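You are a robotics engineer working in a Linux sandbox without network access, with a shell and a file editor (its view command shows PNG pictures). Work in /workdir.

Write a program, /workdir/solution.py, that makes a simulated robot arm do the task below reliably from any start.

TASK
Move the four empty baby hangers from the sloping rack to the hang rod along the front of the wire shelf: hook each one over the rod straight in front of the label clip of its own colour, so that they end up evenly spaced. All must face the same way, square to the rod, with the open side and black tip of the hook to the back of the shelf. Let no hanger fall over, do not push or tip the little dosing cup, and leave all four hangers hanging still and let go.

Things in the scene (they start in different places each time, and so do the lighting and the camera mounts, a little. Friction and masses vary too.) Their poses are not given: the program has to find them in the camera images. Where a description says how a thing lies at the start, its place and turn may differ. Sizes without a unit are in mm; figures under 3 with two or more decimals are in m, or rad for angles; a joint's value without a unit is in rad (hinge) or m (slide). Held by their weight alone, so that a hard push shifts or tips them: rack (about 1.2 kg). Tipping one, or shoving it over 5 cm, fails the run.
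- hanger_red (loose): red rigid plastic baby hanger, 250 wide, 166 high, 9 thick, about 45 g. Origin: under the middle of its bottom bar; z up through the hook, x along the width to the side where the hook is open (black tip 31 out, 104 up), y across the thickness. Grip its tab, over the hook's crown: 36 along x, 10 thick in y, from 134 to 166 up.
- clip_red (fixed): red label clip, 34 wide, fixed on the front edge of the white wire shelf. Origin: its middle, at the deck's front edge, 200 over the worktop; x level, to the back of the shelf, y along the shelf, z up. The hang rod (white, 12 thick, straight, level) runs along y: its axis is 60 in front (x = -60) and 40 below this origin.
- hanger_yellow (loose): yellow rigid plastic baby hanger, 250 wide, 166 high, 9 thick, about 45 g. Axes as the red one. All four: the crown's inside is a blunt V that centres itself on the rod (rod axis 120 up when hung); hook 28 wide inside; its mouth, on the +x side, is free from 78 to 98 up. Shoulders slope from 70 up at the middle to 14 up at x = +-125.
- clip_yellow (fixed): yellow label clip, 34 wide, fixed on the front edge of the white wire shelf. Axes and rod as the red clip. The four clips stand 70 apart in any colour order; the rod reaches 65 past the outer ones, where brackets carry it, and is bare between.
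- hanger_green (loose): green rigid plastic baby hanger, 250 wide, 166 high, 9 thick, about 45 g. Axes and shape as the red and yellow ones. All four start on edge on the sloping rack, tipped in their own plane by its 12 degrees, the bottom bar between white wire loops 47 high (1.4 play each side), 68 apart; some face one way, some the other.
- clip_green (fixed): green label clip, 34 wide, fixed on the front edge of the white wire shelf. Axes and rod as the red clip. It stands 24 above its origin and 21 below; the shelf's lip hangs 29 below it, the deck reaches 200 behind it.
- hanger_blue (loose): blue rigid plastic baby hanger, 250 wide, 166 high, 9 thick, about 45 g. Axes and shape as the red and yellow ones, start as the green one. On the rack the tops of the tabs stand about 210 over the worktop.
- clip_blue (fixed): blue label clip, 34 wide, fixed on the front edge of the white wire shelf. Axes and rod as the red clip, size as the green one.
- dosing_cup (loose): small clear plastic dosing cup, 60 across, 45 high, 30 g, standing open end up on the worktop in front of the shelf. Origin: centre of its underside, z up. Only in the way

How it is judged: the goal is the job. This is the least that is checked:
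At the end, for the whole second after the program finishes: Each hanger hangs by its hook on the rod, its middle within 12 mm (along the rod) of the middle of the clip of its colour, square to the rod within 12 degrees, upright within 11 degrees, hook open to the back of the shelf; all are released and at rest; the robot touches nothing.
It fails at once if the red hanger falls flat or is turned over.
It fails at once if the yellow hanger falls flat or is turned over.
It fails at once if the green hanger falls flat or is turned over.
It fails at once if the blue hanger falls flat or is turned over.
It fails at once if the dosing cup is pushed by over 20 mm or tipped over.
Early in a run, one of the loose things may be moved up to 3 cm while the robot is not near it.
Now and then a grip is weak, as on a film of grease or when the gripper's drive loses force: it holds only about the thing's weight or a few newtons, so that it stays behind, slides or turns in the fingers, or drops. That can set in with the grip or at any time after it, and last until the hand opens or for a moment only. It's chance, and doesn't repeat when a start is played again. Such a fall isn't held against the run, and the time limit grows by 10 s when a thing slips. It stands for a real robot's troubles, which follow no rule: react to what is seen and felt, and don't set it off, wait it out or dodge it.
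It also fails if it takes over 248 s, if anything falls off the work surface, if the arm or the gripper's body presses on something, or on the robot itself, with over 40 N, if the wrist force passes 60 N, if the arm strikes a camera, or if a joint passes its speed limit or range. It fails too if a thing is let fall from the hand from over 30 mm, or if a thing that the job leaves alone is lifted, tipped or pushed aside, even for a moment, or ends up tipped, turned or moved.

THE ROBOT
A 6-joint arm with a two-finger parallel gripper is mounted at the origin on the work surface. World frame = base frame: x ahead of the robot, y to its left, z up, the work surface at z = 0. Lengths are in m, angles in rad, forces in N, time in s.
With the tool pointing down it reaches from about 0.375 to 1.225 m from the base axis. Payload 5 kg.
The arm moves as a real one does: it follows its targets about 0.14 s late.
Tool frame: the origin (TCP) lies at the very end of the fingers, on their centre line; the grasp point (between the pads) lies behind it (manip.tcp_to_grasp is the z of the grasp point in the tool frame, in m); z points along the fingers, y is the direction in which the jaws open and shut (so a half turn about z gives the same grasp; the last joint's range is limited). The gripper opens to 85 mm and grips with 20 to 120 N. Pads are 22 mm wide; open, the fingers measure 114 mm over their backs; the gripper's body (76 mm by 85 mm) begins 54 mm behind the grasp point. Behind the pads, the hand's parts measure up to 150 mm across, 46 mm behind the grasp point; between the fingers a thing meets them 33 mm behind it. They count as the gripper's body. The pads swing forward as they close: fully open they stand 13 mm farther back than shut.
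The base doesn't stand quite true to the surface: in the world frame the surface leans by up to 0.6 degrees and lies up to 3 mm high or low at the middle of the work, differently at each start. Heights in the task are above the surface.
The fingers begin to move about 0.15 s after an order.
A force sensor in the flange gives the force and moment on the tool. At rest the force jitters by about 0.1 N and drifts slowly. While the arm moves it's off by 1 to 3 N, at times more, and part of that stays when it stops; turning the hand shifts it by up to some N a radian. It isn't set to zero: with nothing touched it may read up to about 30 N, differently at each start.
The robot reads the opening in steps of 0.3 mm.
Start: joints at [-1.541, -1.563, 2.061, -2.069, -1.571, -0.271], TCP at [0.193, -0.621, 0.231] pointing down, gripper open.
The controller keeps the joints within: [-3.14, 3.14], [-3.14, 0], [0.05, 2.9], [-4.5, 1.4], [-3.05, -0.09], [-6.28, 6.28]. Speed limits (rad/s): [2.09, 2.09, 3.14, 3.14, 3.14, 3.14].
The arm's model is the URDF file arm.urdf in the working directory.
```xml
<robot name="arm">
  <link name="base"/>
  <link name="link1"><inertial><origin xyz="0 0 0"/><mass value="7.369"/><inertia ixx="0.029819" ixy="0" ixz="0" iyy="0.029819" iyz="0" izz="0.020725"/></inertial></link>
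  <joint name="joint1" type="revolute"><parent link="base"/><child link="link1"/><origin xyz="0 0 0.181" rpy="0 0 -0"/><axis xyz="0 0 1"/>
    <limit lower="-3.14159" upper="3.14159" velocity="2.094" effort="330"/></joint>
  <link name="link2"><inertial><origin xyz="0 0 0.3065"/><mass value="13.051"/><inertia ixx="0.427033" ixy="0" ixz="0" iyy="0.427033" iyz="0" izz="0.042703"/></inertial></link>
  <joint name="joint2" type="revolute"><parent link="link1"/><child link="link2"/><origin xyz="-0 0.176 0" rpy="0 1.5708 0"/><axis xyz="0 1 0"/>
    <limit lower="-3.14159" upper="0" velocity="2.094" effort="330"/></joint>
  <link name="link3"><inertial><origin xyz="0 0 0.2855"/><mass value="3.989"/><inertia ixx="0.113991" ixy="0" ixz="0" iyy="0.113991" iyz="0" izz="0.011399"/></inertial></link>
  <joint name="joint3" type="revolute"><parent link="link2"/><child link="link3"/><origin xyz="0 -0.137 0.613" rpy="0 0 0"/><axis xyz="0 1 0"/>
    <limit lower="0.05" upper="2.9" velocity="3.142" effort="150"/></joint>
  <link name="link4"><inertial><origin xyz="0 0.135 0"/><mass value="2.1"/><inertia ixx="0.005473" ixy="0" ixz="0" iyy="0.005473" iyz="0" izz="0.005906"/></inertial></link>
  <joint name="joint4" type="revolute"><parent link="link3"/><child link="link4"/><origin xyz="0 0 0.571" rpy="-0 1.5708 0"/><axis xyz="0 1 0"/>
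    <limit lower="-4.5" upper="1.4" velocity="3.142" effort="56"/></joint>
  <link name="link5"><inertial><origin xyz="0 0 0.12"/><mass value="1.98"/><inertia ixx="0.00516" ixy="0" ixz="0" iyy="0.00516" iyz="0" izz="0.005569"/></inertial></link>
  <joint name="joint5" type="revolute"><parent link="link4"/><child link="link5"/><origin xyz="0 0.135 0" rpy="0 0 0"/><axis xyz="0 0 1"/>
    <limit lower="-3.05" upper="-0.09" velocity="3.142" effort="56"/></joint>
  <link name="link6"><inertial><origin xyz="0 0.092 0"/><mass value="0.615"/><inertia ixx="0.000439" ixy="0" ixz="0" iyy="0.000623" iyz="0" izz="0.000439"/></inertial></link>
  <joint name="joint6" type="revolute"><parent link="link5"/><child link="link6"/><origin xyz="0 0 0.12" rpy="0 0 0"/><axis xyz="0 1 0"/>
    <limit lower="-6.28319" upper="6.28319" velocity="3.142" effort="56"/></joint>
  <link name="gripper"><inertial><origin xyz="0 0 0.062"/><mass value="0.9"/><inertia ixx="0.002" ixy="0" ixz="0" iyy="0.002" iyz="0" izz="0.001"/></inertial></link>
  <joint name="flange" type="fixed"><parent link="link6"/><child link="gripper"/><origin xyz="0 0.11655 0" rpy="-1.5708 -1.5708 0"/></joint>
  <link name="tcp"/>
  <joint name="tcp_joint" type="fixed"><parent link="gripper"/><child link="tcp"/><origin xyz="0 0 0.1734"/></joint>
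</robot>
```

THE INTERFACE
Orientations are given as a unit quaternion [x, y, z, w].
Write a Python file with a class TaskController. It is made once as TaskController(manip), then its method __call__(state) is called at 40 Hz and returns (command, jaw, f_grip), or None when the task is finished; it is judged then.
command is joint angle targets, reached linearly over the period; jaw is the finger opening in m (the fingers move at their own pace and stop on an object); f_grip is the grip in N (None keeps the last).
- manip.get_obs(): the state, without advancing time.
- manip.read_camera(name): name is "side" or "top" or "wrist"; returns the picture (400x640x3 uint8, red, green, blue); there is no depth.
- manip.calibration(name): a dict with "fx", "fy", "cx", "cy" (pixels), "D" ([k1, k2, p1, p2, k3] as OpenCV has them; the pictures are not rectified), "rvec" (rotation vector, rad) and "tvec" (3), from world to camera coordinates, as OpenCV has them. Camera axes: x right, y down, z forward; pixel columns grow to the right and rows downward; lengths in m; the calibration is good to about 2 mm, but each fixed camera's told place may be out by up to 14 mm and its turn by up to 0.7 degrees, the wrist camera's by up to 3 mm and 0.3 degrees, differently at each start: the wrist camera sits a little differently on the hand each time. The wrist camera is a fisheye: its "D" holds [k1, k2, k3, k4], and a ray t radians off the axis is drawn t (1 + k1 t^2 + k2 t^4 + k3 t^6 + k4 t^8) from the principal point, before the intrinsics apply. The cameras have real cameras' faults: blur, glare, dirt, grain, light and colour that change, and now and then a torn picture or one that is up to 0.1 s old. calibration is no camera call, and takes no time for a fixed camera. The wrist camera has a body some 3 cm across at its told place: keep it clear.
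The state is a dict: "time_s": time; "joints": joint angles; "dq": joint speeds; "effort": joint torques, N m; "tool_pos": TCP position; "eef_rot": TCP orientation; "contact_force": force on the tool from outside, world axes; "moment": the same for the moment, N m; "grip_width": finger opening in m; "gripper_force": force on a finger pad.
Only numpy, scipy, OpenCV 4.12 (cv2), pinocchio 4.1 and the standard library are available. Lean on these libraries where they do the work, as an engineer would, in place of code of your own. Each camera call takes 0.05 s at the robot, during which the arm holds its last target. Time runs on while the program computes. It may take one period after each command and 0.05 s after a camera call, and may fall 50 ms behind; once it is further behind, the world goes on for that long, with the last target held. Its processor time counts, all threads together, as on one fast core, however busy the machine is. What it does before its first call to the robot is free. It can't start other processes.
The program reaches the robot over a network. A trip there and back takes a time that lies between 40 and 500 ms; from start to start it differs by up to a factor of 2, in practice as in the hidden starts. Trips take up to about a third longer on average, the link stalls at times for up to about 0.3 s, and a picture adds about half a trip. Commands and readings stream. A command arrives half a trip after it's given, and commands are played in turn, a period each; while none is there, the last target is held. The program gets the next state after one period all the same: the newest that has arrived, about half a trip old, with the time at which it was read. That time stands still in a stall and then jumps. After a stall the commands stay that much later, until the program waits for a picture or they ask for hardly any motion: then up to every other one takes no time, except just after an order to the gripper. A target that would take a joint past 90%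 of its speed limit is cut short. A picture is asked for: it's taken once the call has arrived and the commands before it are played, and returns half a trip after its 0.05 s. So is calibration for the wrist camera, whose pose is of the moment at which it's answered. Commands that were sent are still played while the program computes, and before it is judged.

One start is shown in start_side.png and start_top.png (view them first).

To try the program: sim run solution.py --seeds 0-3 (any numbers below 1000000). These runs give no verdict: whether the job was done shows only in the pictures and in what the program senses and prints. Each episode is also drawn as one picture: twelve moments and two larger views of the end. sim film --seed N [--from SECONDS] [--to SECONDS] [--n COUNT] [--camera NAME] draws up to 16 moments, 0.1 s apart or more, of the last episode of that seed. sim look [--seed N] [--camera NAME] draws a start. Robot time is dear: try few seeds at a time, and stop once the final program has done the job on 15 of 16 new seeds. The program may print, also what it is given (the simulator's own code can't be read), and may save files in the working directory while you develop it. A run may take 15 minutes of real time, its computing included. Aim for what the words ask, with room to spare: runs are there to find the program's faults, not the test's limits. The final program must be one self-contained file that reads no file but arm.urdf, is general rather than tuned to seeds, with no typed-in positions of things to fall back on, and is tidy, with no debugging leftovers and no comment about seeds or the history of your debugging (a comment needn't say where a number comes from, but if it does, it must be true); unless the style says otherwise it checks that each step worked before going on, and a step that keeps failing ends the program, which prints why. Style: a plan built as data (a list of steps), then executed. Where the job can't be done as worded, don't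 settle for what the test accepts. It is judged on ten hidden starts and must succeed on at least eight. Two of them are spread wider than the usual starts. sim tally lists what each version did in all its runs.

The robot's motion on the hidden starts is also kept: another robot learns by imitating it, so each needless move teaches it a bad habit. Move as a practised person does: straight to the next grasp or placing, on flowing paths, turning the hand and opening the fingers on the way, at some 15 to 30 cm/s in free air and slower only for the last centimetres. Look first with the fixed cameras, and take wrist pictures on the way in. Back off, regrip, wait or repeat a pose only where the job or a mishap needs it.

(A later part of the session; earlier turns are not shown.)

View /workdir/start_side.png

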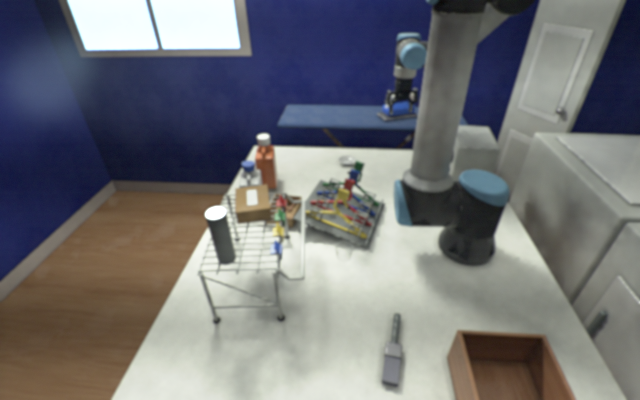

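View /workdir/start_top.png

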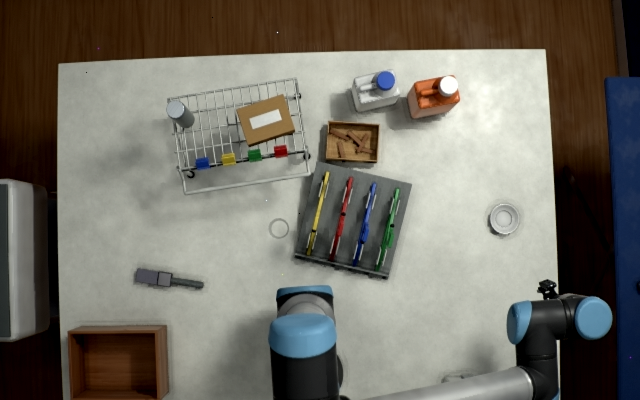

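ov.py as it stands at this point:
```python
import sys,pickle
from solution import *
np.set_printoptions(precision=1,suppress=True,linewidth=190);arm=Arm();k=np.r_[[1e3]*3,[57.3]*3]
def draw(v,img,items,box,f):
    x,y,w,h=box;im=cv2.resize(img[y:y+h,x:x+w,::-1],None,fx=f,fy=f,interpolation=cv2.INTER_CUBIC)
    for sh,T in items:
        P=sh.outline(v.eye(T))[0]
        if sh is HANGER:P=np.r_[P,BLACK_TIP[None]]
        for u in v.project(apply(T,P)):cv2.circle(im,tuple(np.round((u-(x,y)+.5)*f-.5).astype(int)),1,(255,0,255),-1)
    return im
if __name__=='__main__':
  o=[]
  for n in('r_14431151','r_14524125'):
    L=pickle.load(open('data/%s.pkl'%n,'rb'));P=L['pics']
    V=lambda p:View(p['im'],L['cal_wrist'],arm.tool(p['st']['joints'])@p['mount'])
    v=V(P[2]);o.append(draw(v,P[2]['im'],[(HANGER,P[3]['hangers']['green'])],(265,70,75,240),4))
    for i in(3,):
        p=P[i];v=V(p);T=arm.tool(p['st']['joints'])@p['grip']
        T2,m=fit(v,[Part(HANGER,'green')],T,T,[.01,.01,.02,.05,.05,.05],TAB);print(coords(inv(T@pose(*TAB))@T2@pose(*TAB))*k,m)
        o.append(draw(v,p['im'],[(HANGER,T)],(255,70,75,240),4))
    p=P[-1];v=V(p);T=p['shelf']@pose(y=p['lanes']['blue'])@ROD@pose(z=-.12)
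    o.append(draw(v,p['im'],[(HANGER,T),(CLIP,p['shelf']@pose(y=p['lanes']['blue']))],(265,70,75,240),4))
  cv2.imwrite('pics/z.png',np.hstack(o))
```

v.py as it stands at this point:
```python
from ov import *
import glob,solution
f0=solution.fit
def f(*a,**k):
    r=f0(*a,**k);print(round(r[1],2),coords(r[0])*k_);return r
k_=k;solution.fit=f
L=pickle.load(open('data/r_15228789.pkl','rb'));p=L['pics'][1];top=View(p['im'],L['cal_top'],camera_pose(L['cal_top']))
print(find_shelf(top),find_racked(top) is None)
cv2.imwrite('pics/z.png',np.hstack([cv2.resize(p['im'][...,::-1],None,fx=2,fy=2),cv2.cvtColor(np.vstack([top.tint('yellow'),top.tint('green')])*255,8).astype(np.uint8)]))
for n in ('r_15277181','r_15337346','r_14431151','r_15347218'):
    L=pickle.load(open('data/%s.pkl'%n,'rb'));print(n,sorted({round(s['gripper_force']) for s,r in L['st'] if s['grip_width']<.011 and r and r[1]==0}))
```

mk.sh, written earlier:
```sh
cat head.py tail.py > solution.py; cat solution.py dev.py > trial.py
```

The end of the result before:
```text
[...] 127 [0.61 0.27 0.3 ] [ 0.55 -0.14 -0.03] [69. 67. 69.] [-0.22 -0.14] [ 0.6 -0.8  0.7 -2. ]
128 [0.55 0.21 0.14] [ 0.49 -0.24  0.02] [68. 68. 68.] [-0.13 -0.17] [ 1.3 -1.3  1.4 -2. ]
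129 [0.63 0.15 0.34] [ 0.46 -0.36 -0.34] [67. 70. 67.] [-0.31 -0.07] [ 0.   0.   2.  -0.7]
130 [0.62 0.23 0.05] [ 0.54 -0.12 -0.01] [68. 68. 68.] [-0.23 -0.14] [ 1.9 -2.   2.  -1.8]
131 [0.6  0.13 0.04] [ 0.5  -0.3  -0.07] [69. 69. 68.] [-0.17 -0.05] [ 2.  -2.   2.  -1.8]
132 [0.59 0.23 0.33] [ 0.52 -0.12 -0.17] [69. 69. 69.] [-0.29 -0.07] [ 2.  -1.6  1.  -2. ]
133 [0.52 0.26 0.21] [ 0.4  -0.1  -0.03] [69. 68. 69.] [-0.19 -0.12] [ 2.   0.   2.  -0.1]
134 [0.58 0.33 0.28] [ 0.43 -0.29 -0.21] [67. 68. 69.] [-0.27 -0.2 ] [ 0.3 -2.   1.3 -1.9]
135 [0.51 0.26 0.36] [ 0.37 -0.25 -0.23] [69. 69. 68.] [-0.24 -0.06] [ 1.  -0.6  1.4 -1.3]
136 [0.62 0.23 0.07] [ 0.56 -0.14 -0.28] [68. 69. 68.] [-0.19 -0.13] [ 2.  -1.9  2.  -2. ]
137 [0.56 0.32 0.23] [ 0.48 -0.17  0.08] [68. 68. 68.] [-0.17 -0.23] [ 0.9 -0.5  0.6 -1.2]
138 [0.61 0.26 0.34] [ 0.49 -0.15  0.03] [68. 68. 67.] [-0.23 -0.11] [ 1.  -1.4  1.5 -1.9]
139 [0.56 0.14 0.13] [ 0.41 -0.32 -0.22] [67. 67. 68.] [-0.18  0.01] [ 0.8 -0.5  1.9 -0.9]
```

```bash
cd /workdir; export OMP_NUM_THREADS=1; cat > v.py <<'E'
from ov import *
cal=pickle.load(open('data/r_15112321.pkl','rb'))['cal_top'];o=[]
for n in (115,117,121,123):
    im=cv2.imread('data/look_%d.png'%n);top=View(im[...,::-1],cal,camera_pose(cal));H=find_racked(top)
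    a=draw(top,im[...,::-1],[],(170,90,330,200),2)
    for T in H.values():
        for u in top.project(apply(T,[[-.125,0,.01],[.125,0,.01],BLACK_TIP,BLACK_TIP*[-1,1,1]])):cv2.circle(a,tuple(np.round((u-(170,90)+.5)*2-.5).astype(int)),1,(255,0,255),-1)
    t=np.vstack([np.hstack([top.tint(c)[90:290,170:500] for c in cs]) for cs in(('red','yellow'),('green','blue'))])
    o.append(np.hstack([a,cv2.cvtColor((t*255).astype(np.uint8),8)]))
cv2.imwrite('pics/z.png',np.vstack(o))
E
python3 v.py
```

View /workdir/pics/z.png

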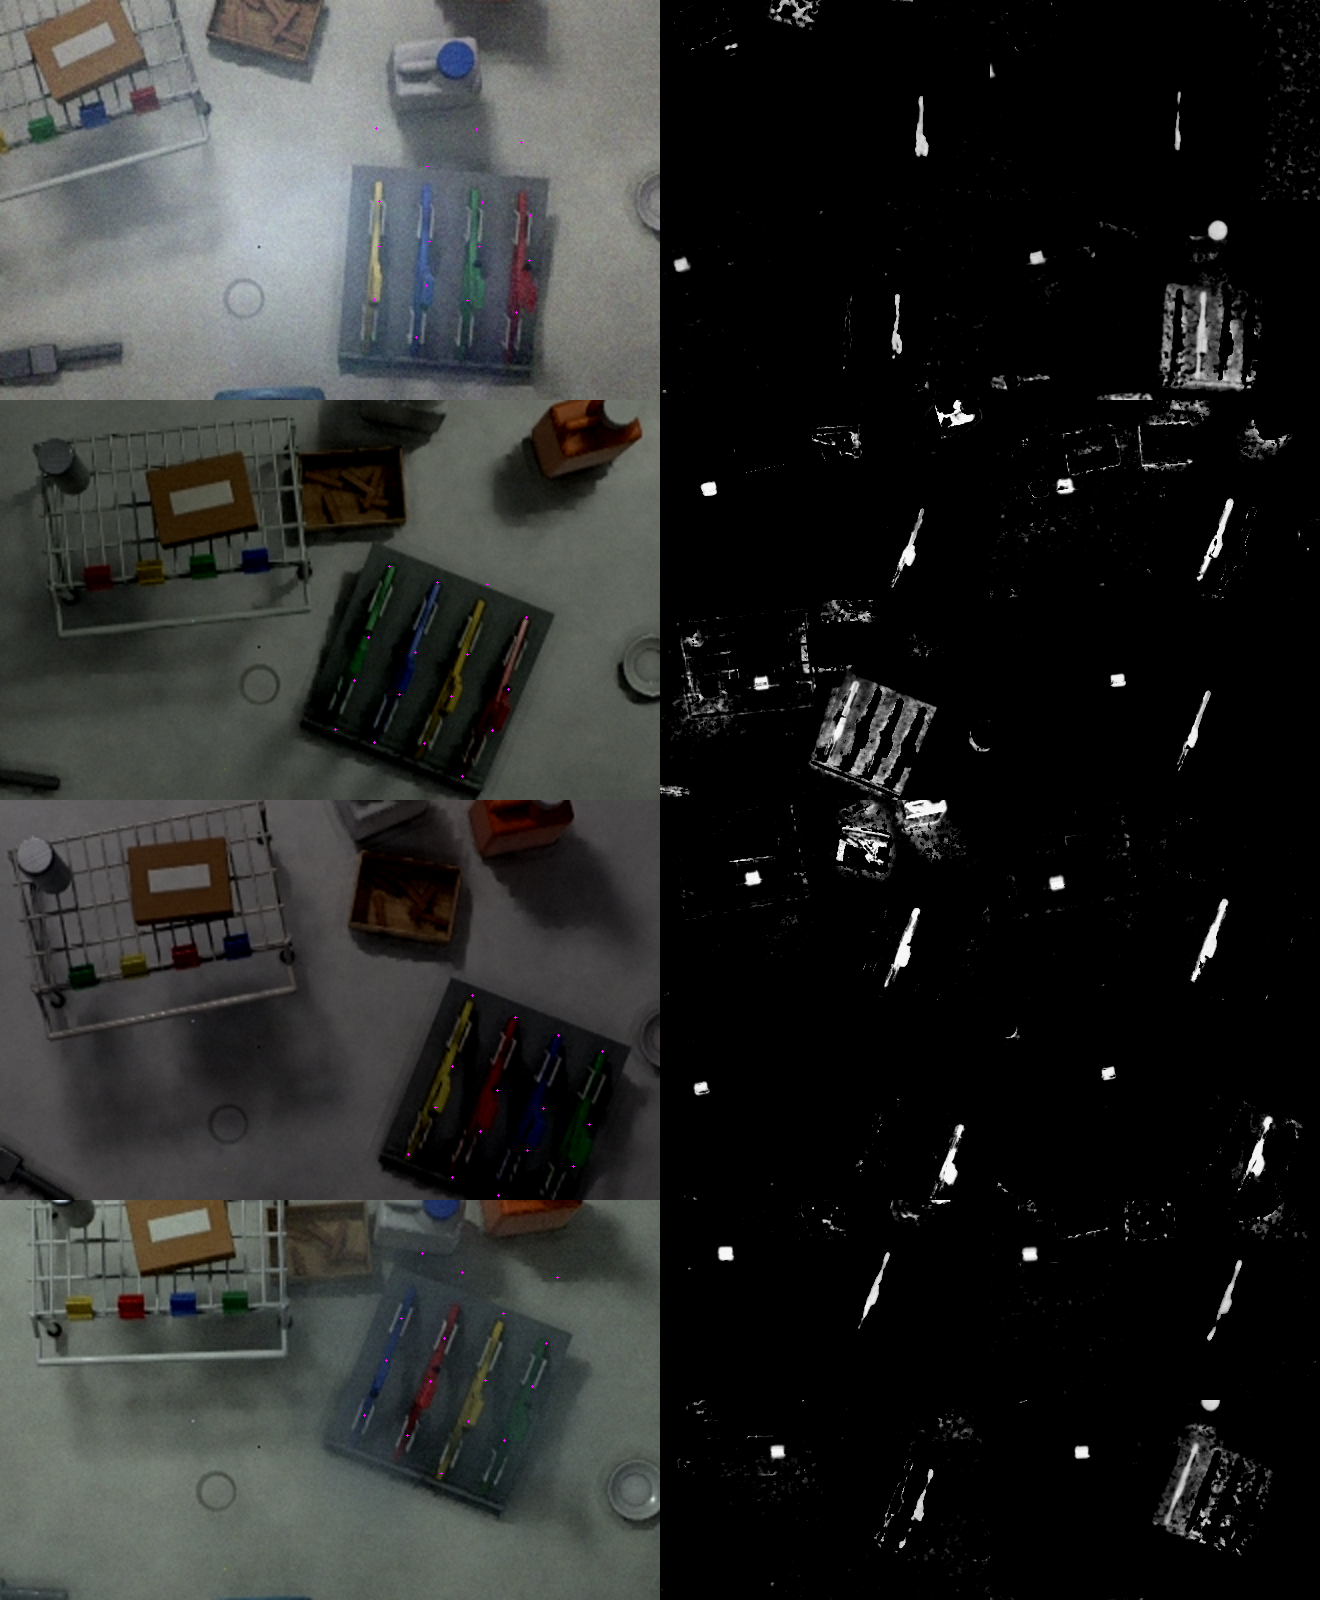

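```bash
cd /workdir && wc head.py tail.py && cat head.py
```

```bash
cd /workdir && sed -n 1,400p tail.py
```

```bash
cd /workdir && sed -n 401,1000p tail.py; cat lk.py tt.py ov.py mk.sh dev.py
```

```text
  446  2835 20995 head.py
  680  3960 34194 tail.py
 1126  6795 55189 total
"""Hang four baby hangers on the shelf's rod, each in front of the clip of its colour.

The overhead camera gives a rough layout. The wrist camera then measures each hanger just
before it is gripped, and the clips and the held hanger just before it is hooked on, by
fitting box models to the outlines of the coloured things. The plan is a list of steps; a
step that fails is replaced by steps that put things right. Units: m, rad, N, s.
"""
import inspect
import itertools
from collections import Counter, namedtuple

import cv2
import numpy as np
import pinocchio as pin
from scipy.interpolate import PchipInterpolator
from scipy.ndimage import convolve1d
from scipy.optimize import linear_sum_assignment
from scipy.spatial import cKDTree
from scipy.spatial.transform import Rotation

cv2.setNumThreads(1)
DT = 1 / 40


# ---------------------------------------------------------------- geometry

def pose(x=0.0, y=0.0, z=0.0, yaw=0.0, pitch=0.0, roll=0.0):
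    T = np.eye(4)
    T[:3, :3] = pin.rpy.rpyToMatrix(float(roll), float(pitch), float(yaw))
    T[:3, 3] = x, y, z
    return T


def coords(T):
    """The inverse of pose(): x, y, z, yaw, pitch, roll."""
    return np.r_[T[:3, 3], pin.rpy.matrixToRpy(T[:3, :3].copy())[::-1]]


def apply(T, points):
    return np.asarray(points) @ T[:3, :3].T + T[:3, 3]


def unit(v):
    return v / np.linalg.norm(v, axis=-1, keepdims=True)


def grid(*axes):
    return np.stack(np.meshgrid(*axes, indexing="ij"), -1)


def span(half, step):
    return np.arange(-round(half / step), round(half / step) + 1) * step


def levelled(T, pitch=0.0):
    """The pose with its place and heading kept, but with no roll and the given pitch."""
    return pose(*coords(T)[:4], pitch)


inv = np.linalg.inv
HALF_TURN = pose(yaw=np.pi)
POINT_DOWN = pose(roll=np.pi)


class Shape:
    """A union of boxes, each a bar in the x-z plane: (x0, z0, x1, z1, width, thickness, y), mm."""

    def __init__(self, bars):
        b = np.array(bars, float) / 1000
        along = np.c_[b[:, 2] - b[:, 0], np.zeros(len(b)), b[:, 3] - b[:, 1]]
        across = np.tile([0.0, 1.0, 0.0], (len(b), 1))
        self.centre = np.c_[(b[:, 0] + b[:, 2]) / 2, b[:, 6], (b[:, 1] + b[:, 3]) / 2]
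        self.axes = np.stack([unit(along), across, np.cross(unit(along), across)], 1)
        self.half = np.c_[np.linalg.norm(along, axis=1), b[:, 5], b[:, 4]] / 2
        rows = []
        for c, axes, h in zip(self.centre, self.axes, self.half):
            for i, sj, sk in itertools.product(range(3), (-1, 1), (-1, 1)):
                j, k = (i + 1) % 3, (i + 2) % 3
                count = int(np.sqrt(2 * h[i] / 0.0005)) + 1
                for u in (2 * np.arange(count) + 1) / count - 1:
                    point = c + u * h[i] * axes[i] + sj * h[j] * axes[j] + sk * h[k] * axes[k]
                    rows.append((point, axes[i], sj * axes[j], sk * axes[k]))
        self.edges = np.array(rows)

    def hides(self, eye, points):
        """Two masks: the ray from the eye meets a box before the point; it meets one at all."""
        start = np.einsum("bij,bj->bi", self.axes, eye - self.centre)
        ray = ((points - eye) @ self.axes.reshape(-1, 3).T).reshape(len(points), *start.shape)
        a, b = (-self.half - start) / (ray + 1e-12), (self.half - start) / (ray + 1e-12)
        near, far = np.minimum(a, b).max(2), np.maximum(a, b).min(2)
        return ((near < far) & (near < 1)).any(1), (near < far).any(1)

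    def outline(self, eye):
        """Points on the silhouette seen from the eye, with their tangents and outward normals."""
        point, tangent, face_a, face_b = self.edges.transpose(1, 0, 2)
        ray = point - eye
        rim = (ray * face_a).sum(1) * (ray * face_b).sum(1) < 0
        point, tangent, ray = point[rim], tangent[rim], ray[rim]
        normal = unit(np.cross(tangent, ray))
        normal *= np.sign((normal * (face_a + face_b)[rim]).sum(1))[:, None]
        free = ~(self.hides(eye, point + 0.0002 * normal)[1]
                 | self.hides(eye, point + 0.002 * normal)[1])
        return point[free], tangent[free], normal[free]


# ---------------------------------------------------------------- the things

# Hue and its tolerance in degrees, and the saturation that grey things can take on in that hue.
HUES = {"red": (352, 19, 0.04), "yellow": (57, 19, 0.03), "green": (128, 48, 0.04),
        "blue": (231, 20, 0.14)}
# The shapes as the wrist camera shows them; the tab and hook look a little slimmer than they are.
HOOK_LINE = [(1.6, 70), (-18, 85), (-17.6, 112.3), (-14.6, 120.6), (0, 131.1), (14, 121.7),
             (20.2, 108.4), (26, 104.6)]
HANGER = Shape(
    [(-113, 2.7, 113, 2.7, 5.4, 9.4, 0), (0, 132.3, 0, 164.2, 33.6, 8, 0),
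     (0, 58.3, 0, 69.7, 10.3, 9.4, 0)]
    + [(*a, *b, 6.2, 7.1, 0) for a, b in zip(HOOK_LINE, HOOK_LINE[1:])]
    + [bar for s in (-1, 1) for bar in ((0, 65.5, s * 123, 8, 6.7, 9.4, 0),
                                        (s * 113.6, 5, s * 122.1, 11.9, 8.7, 9.4, 0),
                                        (s * 78.3, 5, s * 78.3, 28, 4.4, 5.6, 0))])
BLACK_TIP = np.array([0.031, 0.0, 0.104])
TAB, MIDDLE = (0.0, 0.0, 0.150), (0.0, 0.0, 0.060)
CLIP = Shape([(-6, -21, -6, 4.2, 2.2, 34, 0), (-6, 3.6, 21.3, 3.6, 1.2, 34, 0),
              (-2, 3, 10, 22.7, 2, 34, 0)])
OPEN_PADS = Shape([(0, -40, 0, -14.5, 21, 6.5, side * 46) for side in (-1, 1)])  # tool frame
SHUT_FINGERS = Shape([bar for side in (-1, 1) for bar in ((0, -38, 0, 0, 22, 7, side * 8.5),
                                                          (0, -70, 0, -37, 38, 60, side * 38))])
CLIP_PITCH = 0.070
SHELF_HEIGHT = 0.200
ROD = pose(x=-0.060, z=-0.040)          # in a clip's frame
ROD_WHEN_HUNG = 0.120                   # height of the rod's axis in a hung hanger's frame
RACK_SLOPE, RACK_PITCH = np.radians(12), 0.068
RACK_HEIGHT = 0.042                     # of a racked hanger's origin
CUP_RADIUS, CUP_HEIGHT = 0.030, 0.045


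# ---------------------------------------------------------------- vision

def camera_pose(calibration):
    T = np.eye(4)
    T[:3, :3] = Rotation.from_rotvec(calibration["rvec"]).as_matrix()
    T[:3, 3] = calibration["tvec"]
    return inv(T)


def sample(image, pixels):
    flat = np.ascontiguousarray(pixels, np.float32).reshape(len(pixels), -1, 2)
    values = cv2.remap(image, flat, None, cv2.INTER_LINEAR)
    return values.reshape(pixels.shape[:-1] + image.shape[2:])


class View:
    """A white-balanced picture, with the camera's pose and lens."""

    def __init__(self, image, lens, camera):
        self.lens, self.camera, self.tints = lens, camera, {}
        self.blockers = []      # (shape, pose) of things known to stand in the way
        rgb = cv2.GaussianBlur(image.astype(np.float32), (0, 0), 0.6) + 1
        middle = rgb[40:280:4, 120:520:4].reshape(-1, 3)
        colourful = np.ptp(middle, axis=1) / middle.max(1)
        white = np.median(middle[colourful <= np.median(colourful)], axis=0)
        self.rgb = rgb / white
        self.hue, self.saturation, self.value = cv2.split(cv2.cvtColor(self.rgb, cv2.COLOR_RGB2HSV))

    def tint(self, colour):
        """How strongly each pixel shows the colour (or "any" colour, or "dark"), 0 to 1."""
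        if colour == "any":
            return np.tanh(self.saturation / 0.45)
        if colour == "dark":
            contrast = cv2.dilate(self.value, np.ones((9, 9))) / self.value
            return np.tanh(np.maximum(contrast - 1.05, 0) / 0.3)
        if colour not in self.tints:
            hue, width, floor = HUES[colour]
            off = np.abs(self.hue - hue)
            near = np.clip((width + 4 - np.minimum(off, 360 - off)) / 8, 0, 1)
            strength = np.maximum(self.saturation * np.minimum(self.value / 0.2, 1) - floor, 0)
            peak = cv2.blur(cv2.dilate(near * strength, np.ones((25, 25), np.uint8)), (9, 9))
            self.tints[colour] = near * np.tanh(strength / np.clip(0.8 * peak, 0.15, 0.45))
        return self.tints[colour]

    def eye(self, T):
        return apply(inv(T), self.camera[:3, 3])

    def outline(self, shape, T):
        """The shape's outline at pose T, in its own frame, less what the blockers hide."""
        point, tangent, normal = shape.outline(self.eye(T))
        seen = np.ones(len(point), bool)
        for (blocker, at), side in itertools.product(self.blockers, (-0.001, 0.0)):
            seen &= ~blocker.hides(self.eye(at), apply(inv(at) @ T, point + side * normal))[0]
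        return point[seen], tangent[seen], normal[seen]

    def project(self, points):
        x, y, z = np.moveaxis(apply(inv(self.camera), points), -1, 0)
        lens, D, r = self.lens, self.lens["D"], np.hypot(x, y) + 1e-12
        if len(D) == 4:
            t, terms = np.arctan2(r, z), D
        else:
            t, terms = r / z, D[[0, 1, 4]]
        scale = t / r * np.polyval(np.r_[terms[::-1], 1], t * t)
        return np.stack([lens["fx"] * scale * x + lens["cx"],
                         lens["fy"] * scale * y + lens["cy"]], -1)


Part = namedtuple("Part", "shape colour offset", defaults=(np.eye(4),))


def search(view, parts, poses):
    """The pose, of those given, at which the outlines best part colour from background."""
    poses, score = np.array(poses), 0
    middle = poses[len(poses) // 2]
    for part in parts:
        eye = view.eye(middle @ part.offset)
        point, _, normal = (a[::2] for a in view.outline(part.shape, middle @ part.offset))
        reach = max(0.003, 1.3 * np.linalg.norm(eye) / view.lens["fx"]) * normal
        probes = apply(part.offset, np.r_[point - reach, point + reach])
        world = probes @ poses[:, :3, :3].transpose(0, 2, 1) + poses[:, None, :3, 3]
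        tint = cv2.GaussianBlur(view.tint(part.colour), (0, 0), 1.0)
        inside, outside = np.split(sample(tint, view.project(world)), 2, axis=1)
        score = score + (inside - 0.7 * outside).mean(1)
    return poses[np.argmax(score)]


def search_level(view, parts, T, half):
    """Search the level shifts of a pose, coarsely and then finely."""
    for reach, step in ((half, 0.005), (0.004, 0.002)):
        shifts = grid(span(reach, step), span(reach, step)).reshape(-1, 2)
        poses = np.tile(T, (len(shifts), 1, 1))
        poses[:, :2, 3] += shifts
        T = search(view, parts, poses)
    return T


def find_edges(view, part, T, radius):
    """Pair outline points with the nearest colour edges; also count the points in the picture."""
    point, tangent, normal = view.outline(part.shape, T @ part.offset)
    pixel, along, out = view.project(apply(T @ part.offset, np.stack(
        [point, point + 0.001 * tangent, point + 0.001 * normal])))
    along, out = unit(along - pixel), out - pixel
    out = unit(out - along * (out * along).sum(1, keepdims=True))
    steps = span(radius + 2, 0.5)
    profile = sample(view.tint(part.colour), pixel[:, None] + out[:, None] * steps[:, None])
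    high = np.maximum(profile[:, :-7], profile[:, 1:-6])
    low = np.minimum(profile[:, 7:], profile[:, 6:-1])
    before, after, level = profile[:, 3:-4], profile[:, 4:-3], (high + low) / 2
    edge = (before >= level) & (after < level) & (high - low > 0.2) & (low < 0.6 * high)
    where = steps[3:-4] + 0.5 * (before - level) / np.maximum(before - after, 1e-6)
    nearest = np.where(edge, np.abs(where), np.inf).argmin(1)
    found = edge.any(1)
    target = pixel + out * where[np.arange(len(pixel)), nearest][:, None]
    in_picture = ((pixel > 2) & (pixel < np.array(view.value.shape[::-1]) - 3)).all(1)
    found &= in_picture
    return apply(part.offset, point[found]), target[found], out[found], in_picture.sum()


def fit(view, parts, start, prior, sigma, pivot=(0, 0, 0), radii=(6, 4, 3, 2, 2)):
    """Fit a pose to the colour edges. Returns it, and the share of the outline that matches.

    sigma is the prior's spread in the coordinates of pose(), taken about the pivot. A seventh
    unknown takes up the swelling or shrinking of outlines by blur and glare.
    """
    frame, back = prior @ pose(*pivot), inv(pose(*pivot))
    sigma = np.r_[sigma, 0.3]
    x = np.r_[coords(inv(frame) @ start @ inv(back)), 0]
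    for radius in radii:
        edges = [find_edges(view, part, frame @ pose(*x[:6]) @ back, radius) for part in parts]
        point, target, out = (np.concatenate([e[i] for e in edges]) for i in range(3))
        if len(point) < 20:
            return start, 0.0

        def misfit(x):
            pixel = view.project(apply(frame @ pose(*x[:6]) @ back, point))
            return ((pixel - target) * out).sum(1) + x[6]

        error = misfit(x)
        slope = np.stack([(misfit(x + 1e-5 * e) - error) / 1e-5 for e in np.eye(7)], 1)
        step = np.zeros(7)
        for _ in range(6):
            weighted = slope.T / (1 + ((error + slope @ step) / (radius / 3)) ** 2)
            step = -np.linalg.solve(weighted @ slope + np.diag(sigma ** -2),
                                    weighted @ error + x / sigma ** 2)
        x = x + step
    match = np.sum(np.abs(misfit(x)) < 1) / sum(e[3] for e in edges)
    return frame @ pose(*x[:6]) @ back, match


def best_fit(fits):
    return max(fits, key=lambda result: result[1])


def tip_evidence(view, T):
    """Positive if the black tip is where the hanger's pose puts it, negative if opposite."""
    bright = np.median(sample(view.value, view.project(apply(T, HANGER.centre[:, None]))))
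    votes = []
    for facing in (T, T @ HALF_TURN):
        eye = view.eye(facing)
        if HANGER.hides(eye, (BLACK_TIP + 0.006 * unit(eye - BLACK_TIP))[None])[0][0]:
            votes.append(0.0)
            continue
        pixel = view.project(apply(facing, BLACK_TIP)) + grid(span(1, 1), span(1, 1))
        value = sample(view.value, pixel).min() / bright
        votes.append(np.clip((0.6 - value) / 0.25, -1, 1))
    return votes[0] - votes[1]


def plan_view(view, image, frame, xs, ys):
    """Resample a picture on a grid in the x-y plane of a frame."""
    return sample(image, view.project(apply(frame, grid(xs, ys, [0.0])[:, :, 0])))


LEVEL_SIGMA = [0.01, 0.01, 1e-4, 0.05, 1e-4, 1e-4]     # only shift and turn on the level
MAP_STEP = 0.004
MAP_X, MAP_Y = 0.6 + span(0.42, MAP_STEP), span(0.7, MAP_STEP)


def clip_parts(lanes):
    return [Part(CLIP, colour, pose(y=y)) for colour, y in lanes.items()]


def find_shelf(top):
    """The frame in the middle of the row of clips and each colour's y in it, or None."""
    spots = []
    for colour in HUES:
        tint = plan_view(top, top.tint(colour), pose(z=SHELF_HEIGHT + 0.01), MAP_X, MAP_Y)
        blob = cv2.GaussianBlur(tint, (0, 0), 2) - 2 * cv2.blur(tint, (19, 19))
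        peaks = np.argwhere(blob == cv2.dilate(blob, np.ones((7, 7))))
        i, j = peaks[np.argsort(-blob[tuple(peaks.T)])[:7]].T
        spots.append(np.c_[MAP_X[i], MAP_Y[j], blob[i, j]])
    rows = np.array(list(itertools.product(*spots)))
    middle = rows[..., :2].mean(1)
    spread = rows[..., :2] - middle[:, None]
    lanes = (spread[..., 1].argsort(1).argsort(1) - 1.5) * CLIP_PITCH
    along = unit((spread * lanes[..., None]).sum(1))
    error = np.abs(spread - lanes[..., None] * along[:, None]).max((1, 2))
    best = np.argmax(rows[..., 2].mean(1) - 20 * error)
    if error[best] > 0.012:
        return None
    lanes = dict(zip(HUES, lanes[best]))
    T = pose(*middle[best], SHELF_HEIGHT, np.arctan2(-along[best, 0], along[best, 1]))
    T = search_level(top, clip_parts(lanes), T, 0.015)
    T, match = fit(top, clip_parts(lanes), T, T, LEVEL_SIGMA, radii=(3, 2, 2))
    return (T, lanes) if match > 0.3 else None


def find_racked(top):
    """The racked hangers' poses, each taken to face uphill (away from the robot), or None.

    Looks over the whole reach for four parallel bars in a row, one of each colour.
    """
    tints = cv2.GaussianBlur(cv2.merge([top.tint(colour) for colour in HUES]), (0, 0), 1)
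    cells = 8
    step = RACK_PITCH / cells
    offsets = span(0.7, step)
    best = -np.inf
    for yaw in np.radians(np.arange(-72, 73, 4)):
        frame = pose(MAP_X.mean(), MAP_Y.mean(), 0.08, yaw)
        bars = cv2.blur(plan_view(top, tints, frame, offsets, offsets), (1, round(0.25 / step)))
        bars = bars[:, 3:-3] - np.maximum(bars[:, 6:], bars[:, :-6])
        slots = np.stack([bars[:, k * cells:bars.shape[1] - (3 - k) * cells] for k in range(4)])
        score = np.minimum.reduce([slots[..., c].max(0) for c in range(4)]) + slots.max(0).mean(2)
        i, j = np.unravel_index(score.argmax(), score.shape)
        if score[i, j] > best:
            best = score[i, j]
            _, slot = linear_sum_assignment(-slots[:, i, j].T)
            rough = [frame @ pose(offsets[i], offsets[j + 3 + k * cells],
                                  RACK_HEIGHT - frame[2, 3], pitch=-RACK_SLOPE) for k in slot]
    hangers, matches = {}, []
    for colour, T in zip(HUES, rough):
        parts = [Part(HANGER, colour)]
        T = search_level(top, parts, T, 0.025)
        hangers[colour], match = fit(top, parts, T, T, LEVEL_SIGMA, radii=(3, 2, 2))
        matches.append(match)
    return hangers if np.median(matches) > 0.3 else None


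def find_cup(view, shelf):
    """The middle of the cup's rim, in the shelf's frame, or None if it does not show.

    The clear rim may be lighter or darker than the worktop, so only the edges' direction counts.
    """
    step = 0.002
    xs, ys = -0.22 + span(0.20, step), span(0.36, step)
    shade = plan_view(view, np.log(view.rgb), shelf @ pose(z=CUP_HEIGHT - SHELF_HEIGHT), xs, ys)
    gx, gy = np.gradient(shade - cv2.GaussianBlur(shade, (0, 0), 2), axis=(0, 1))
    xx, yy, xy = (gx * gx).sum(2), (gy * gy).sum(2), (gx * gy).sum(2)
    energy = xx + yy + 2 * np.median(xx + yy) + 1e-5
    x, y = np.moveaxis(grid(span(0.04, step), span(0.04, step)), -1, 0)
    band, angle = np.abs(np.hypot(x, y) - CUP_RADIUS + 0.002) < 0.004, np.arctan2(y, x)
    sector = np.round(angle / (np.pi / 4)) % 8
    votes = [sum(cv2.filter2D(part / energy, -1, arc * wave(2 * angle) / arc.sum())
                 for part, wave in ((xx - yy, np.cos), (2 * xy, np.sin)))
             for arc in (band & (sector == k) for k in range(8))]
    ring = np.sort(votes, axis=0)[1:4].mean(0)      # the rim must show nearly all the way round
    i, j = np.unravel_index(ring.argmax(), ring.shape)
    return np.array([xs[i], ys[j]]) if ring[i, j] > 0.46 else None


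def find_hung(view, colour, rod, reach):
    """Fit a hanger that hangs within reach of a point on the rod."""
    parts, pivot = [Part(HANGER, colour)], (0, 0, ROD_WHEN_HUNG)
    T = search(view, parts, [rod @ pose(y=y, yaw=yaw) @ inv(pose(*pivot))
                             for y in span(reach, 0.003) for yaw in span(0.2, 0.04)])
    return fit(view, parts, T, T, [0.002, 0.01, 0.002, 0.05, 0.03, 0.01], pivot, (4, 3, 2, 2))


def find_held(view, colour, expected):
    """Fit the hanger in the fingers, where it can only have slid or turned in its own plane.

    Lens flare can change the hue of dark plastic, so any strong colour will do when the
    hanger's own fits badly.
    """
    tab, sigma = pose(*TAB), [0.004, 0.001, 0.01, 0.01, 0.1, 0.01]
    slips = [expected @ tab @ pose(x, 0, z, pitch=pitch) @ inv(tab) for x, z, pitch in
             itertools.product(span(0.006, 0.003), span(0.012, 0.004) - 0.008, span(0.36, 0.03))]
    fits = []
    for parts in ([Part(HANGER, colour)], [Part(HANGER, "any")]):
        starts = [expected @ pose(z=z) for z in (0, -0.006, -0.012)] + [search(view, parts, slips)]
        fits += [fit(view, parts, start, expected, sigma, TAB) for start in starts]
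        T, match = best_fit(fits)
        if match > 0.7:
            break
    x, _, z, _, pitch, _ = coords(inv(expected @ tab) @ T @ tab)
    if 0 < z < 0.004:       # within the fit's noise, and it would make the hand press on the rod
        z = 0.0
    return expected @ tab @ pose(x, 0, z, pitch=pitch) @ inv(tab), match


def find_lying(top, colour):
    """Find a hanger that lies on its side anywhere in the top picture; returns pose and match."""
    step = 2 * MAP_STEP
    xs, ys = MAP_X[::2], MAP_Y[::2]
    tint = plan_view(top, cv2.GaussianBlur(top.tint(colour), (0, 0), 1.5), pose(), xs, ys)
    peaks = []
    for yaw, roll in itertools.product(np.radians(np.arange(0, 360, 8)), (-np.pi / 2, np.pi / 2)):
        T = pose(yaw=yaw, roll=roll) @ inv(pose(*MIDDLE))
        cells = np.round(apply(T, HANGER.edges[::4, 0])[:, :2] / step).astype(int) + 20
        shape = np.zeros((41, 41), np.float32)
        shape[tuple(cells.T)] = 1
        score = cv2.filter2D(tint, -1, shape - cv2.blur(shape, (7, 7)))
        i, j = np.unravel_index(score.argmax(), score.shape)
        peaks.append((score[i, j], pose(xs[i], ys[j], 0.005) @ T))
    parts, fits = [Part(HANGER, colour)], []
    for _, T in sorted(peaks, key=lambda peak: -peak[0])[:6]:
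        T = search_level(top, parts, T, 0.01)
        sigma = [0.01, 0.03, 0.01, 0.1, 0.1, 0.1]
        fits.append(fit(top, parts, T, T, sigma, MIDDLE, (5, 4, 3, 2, 2)))
    return best_fit(fits)
```

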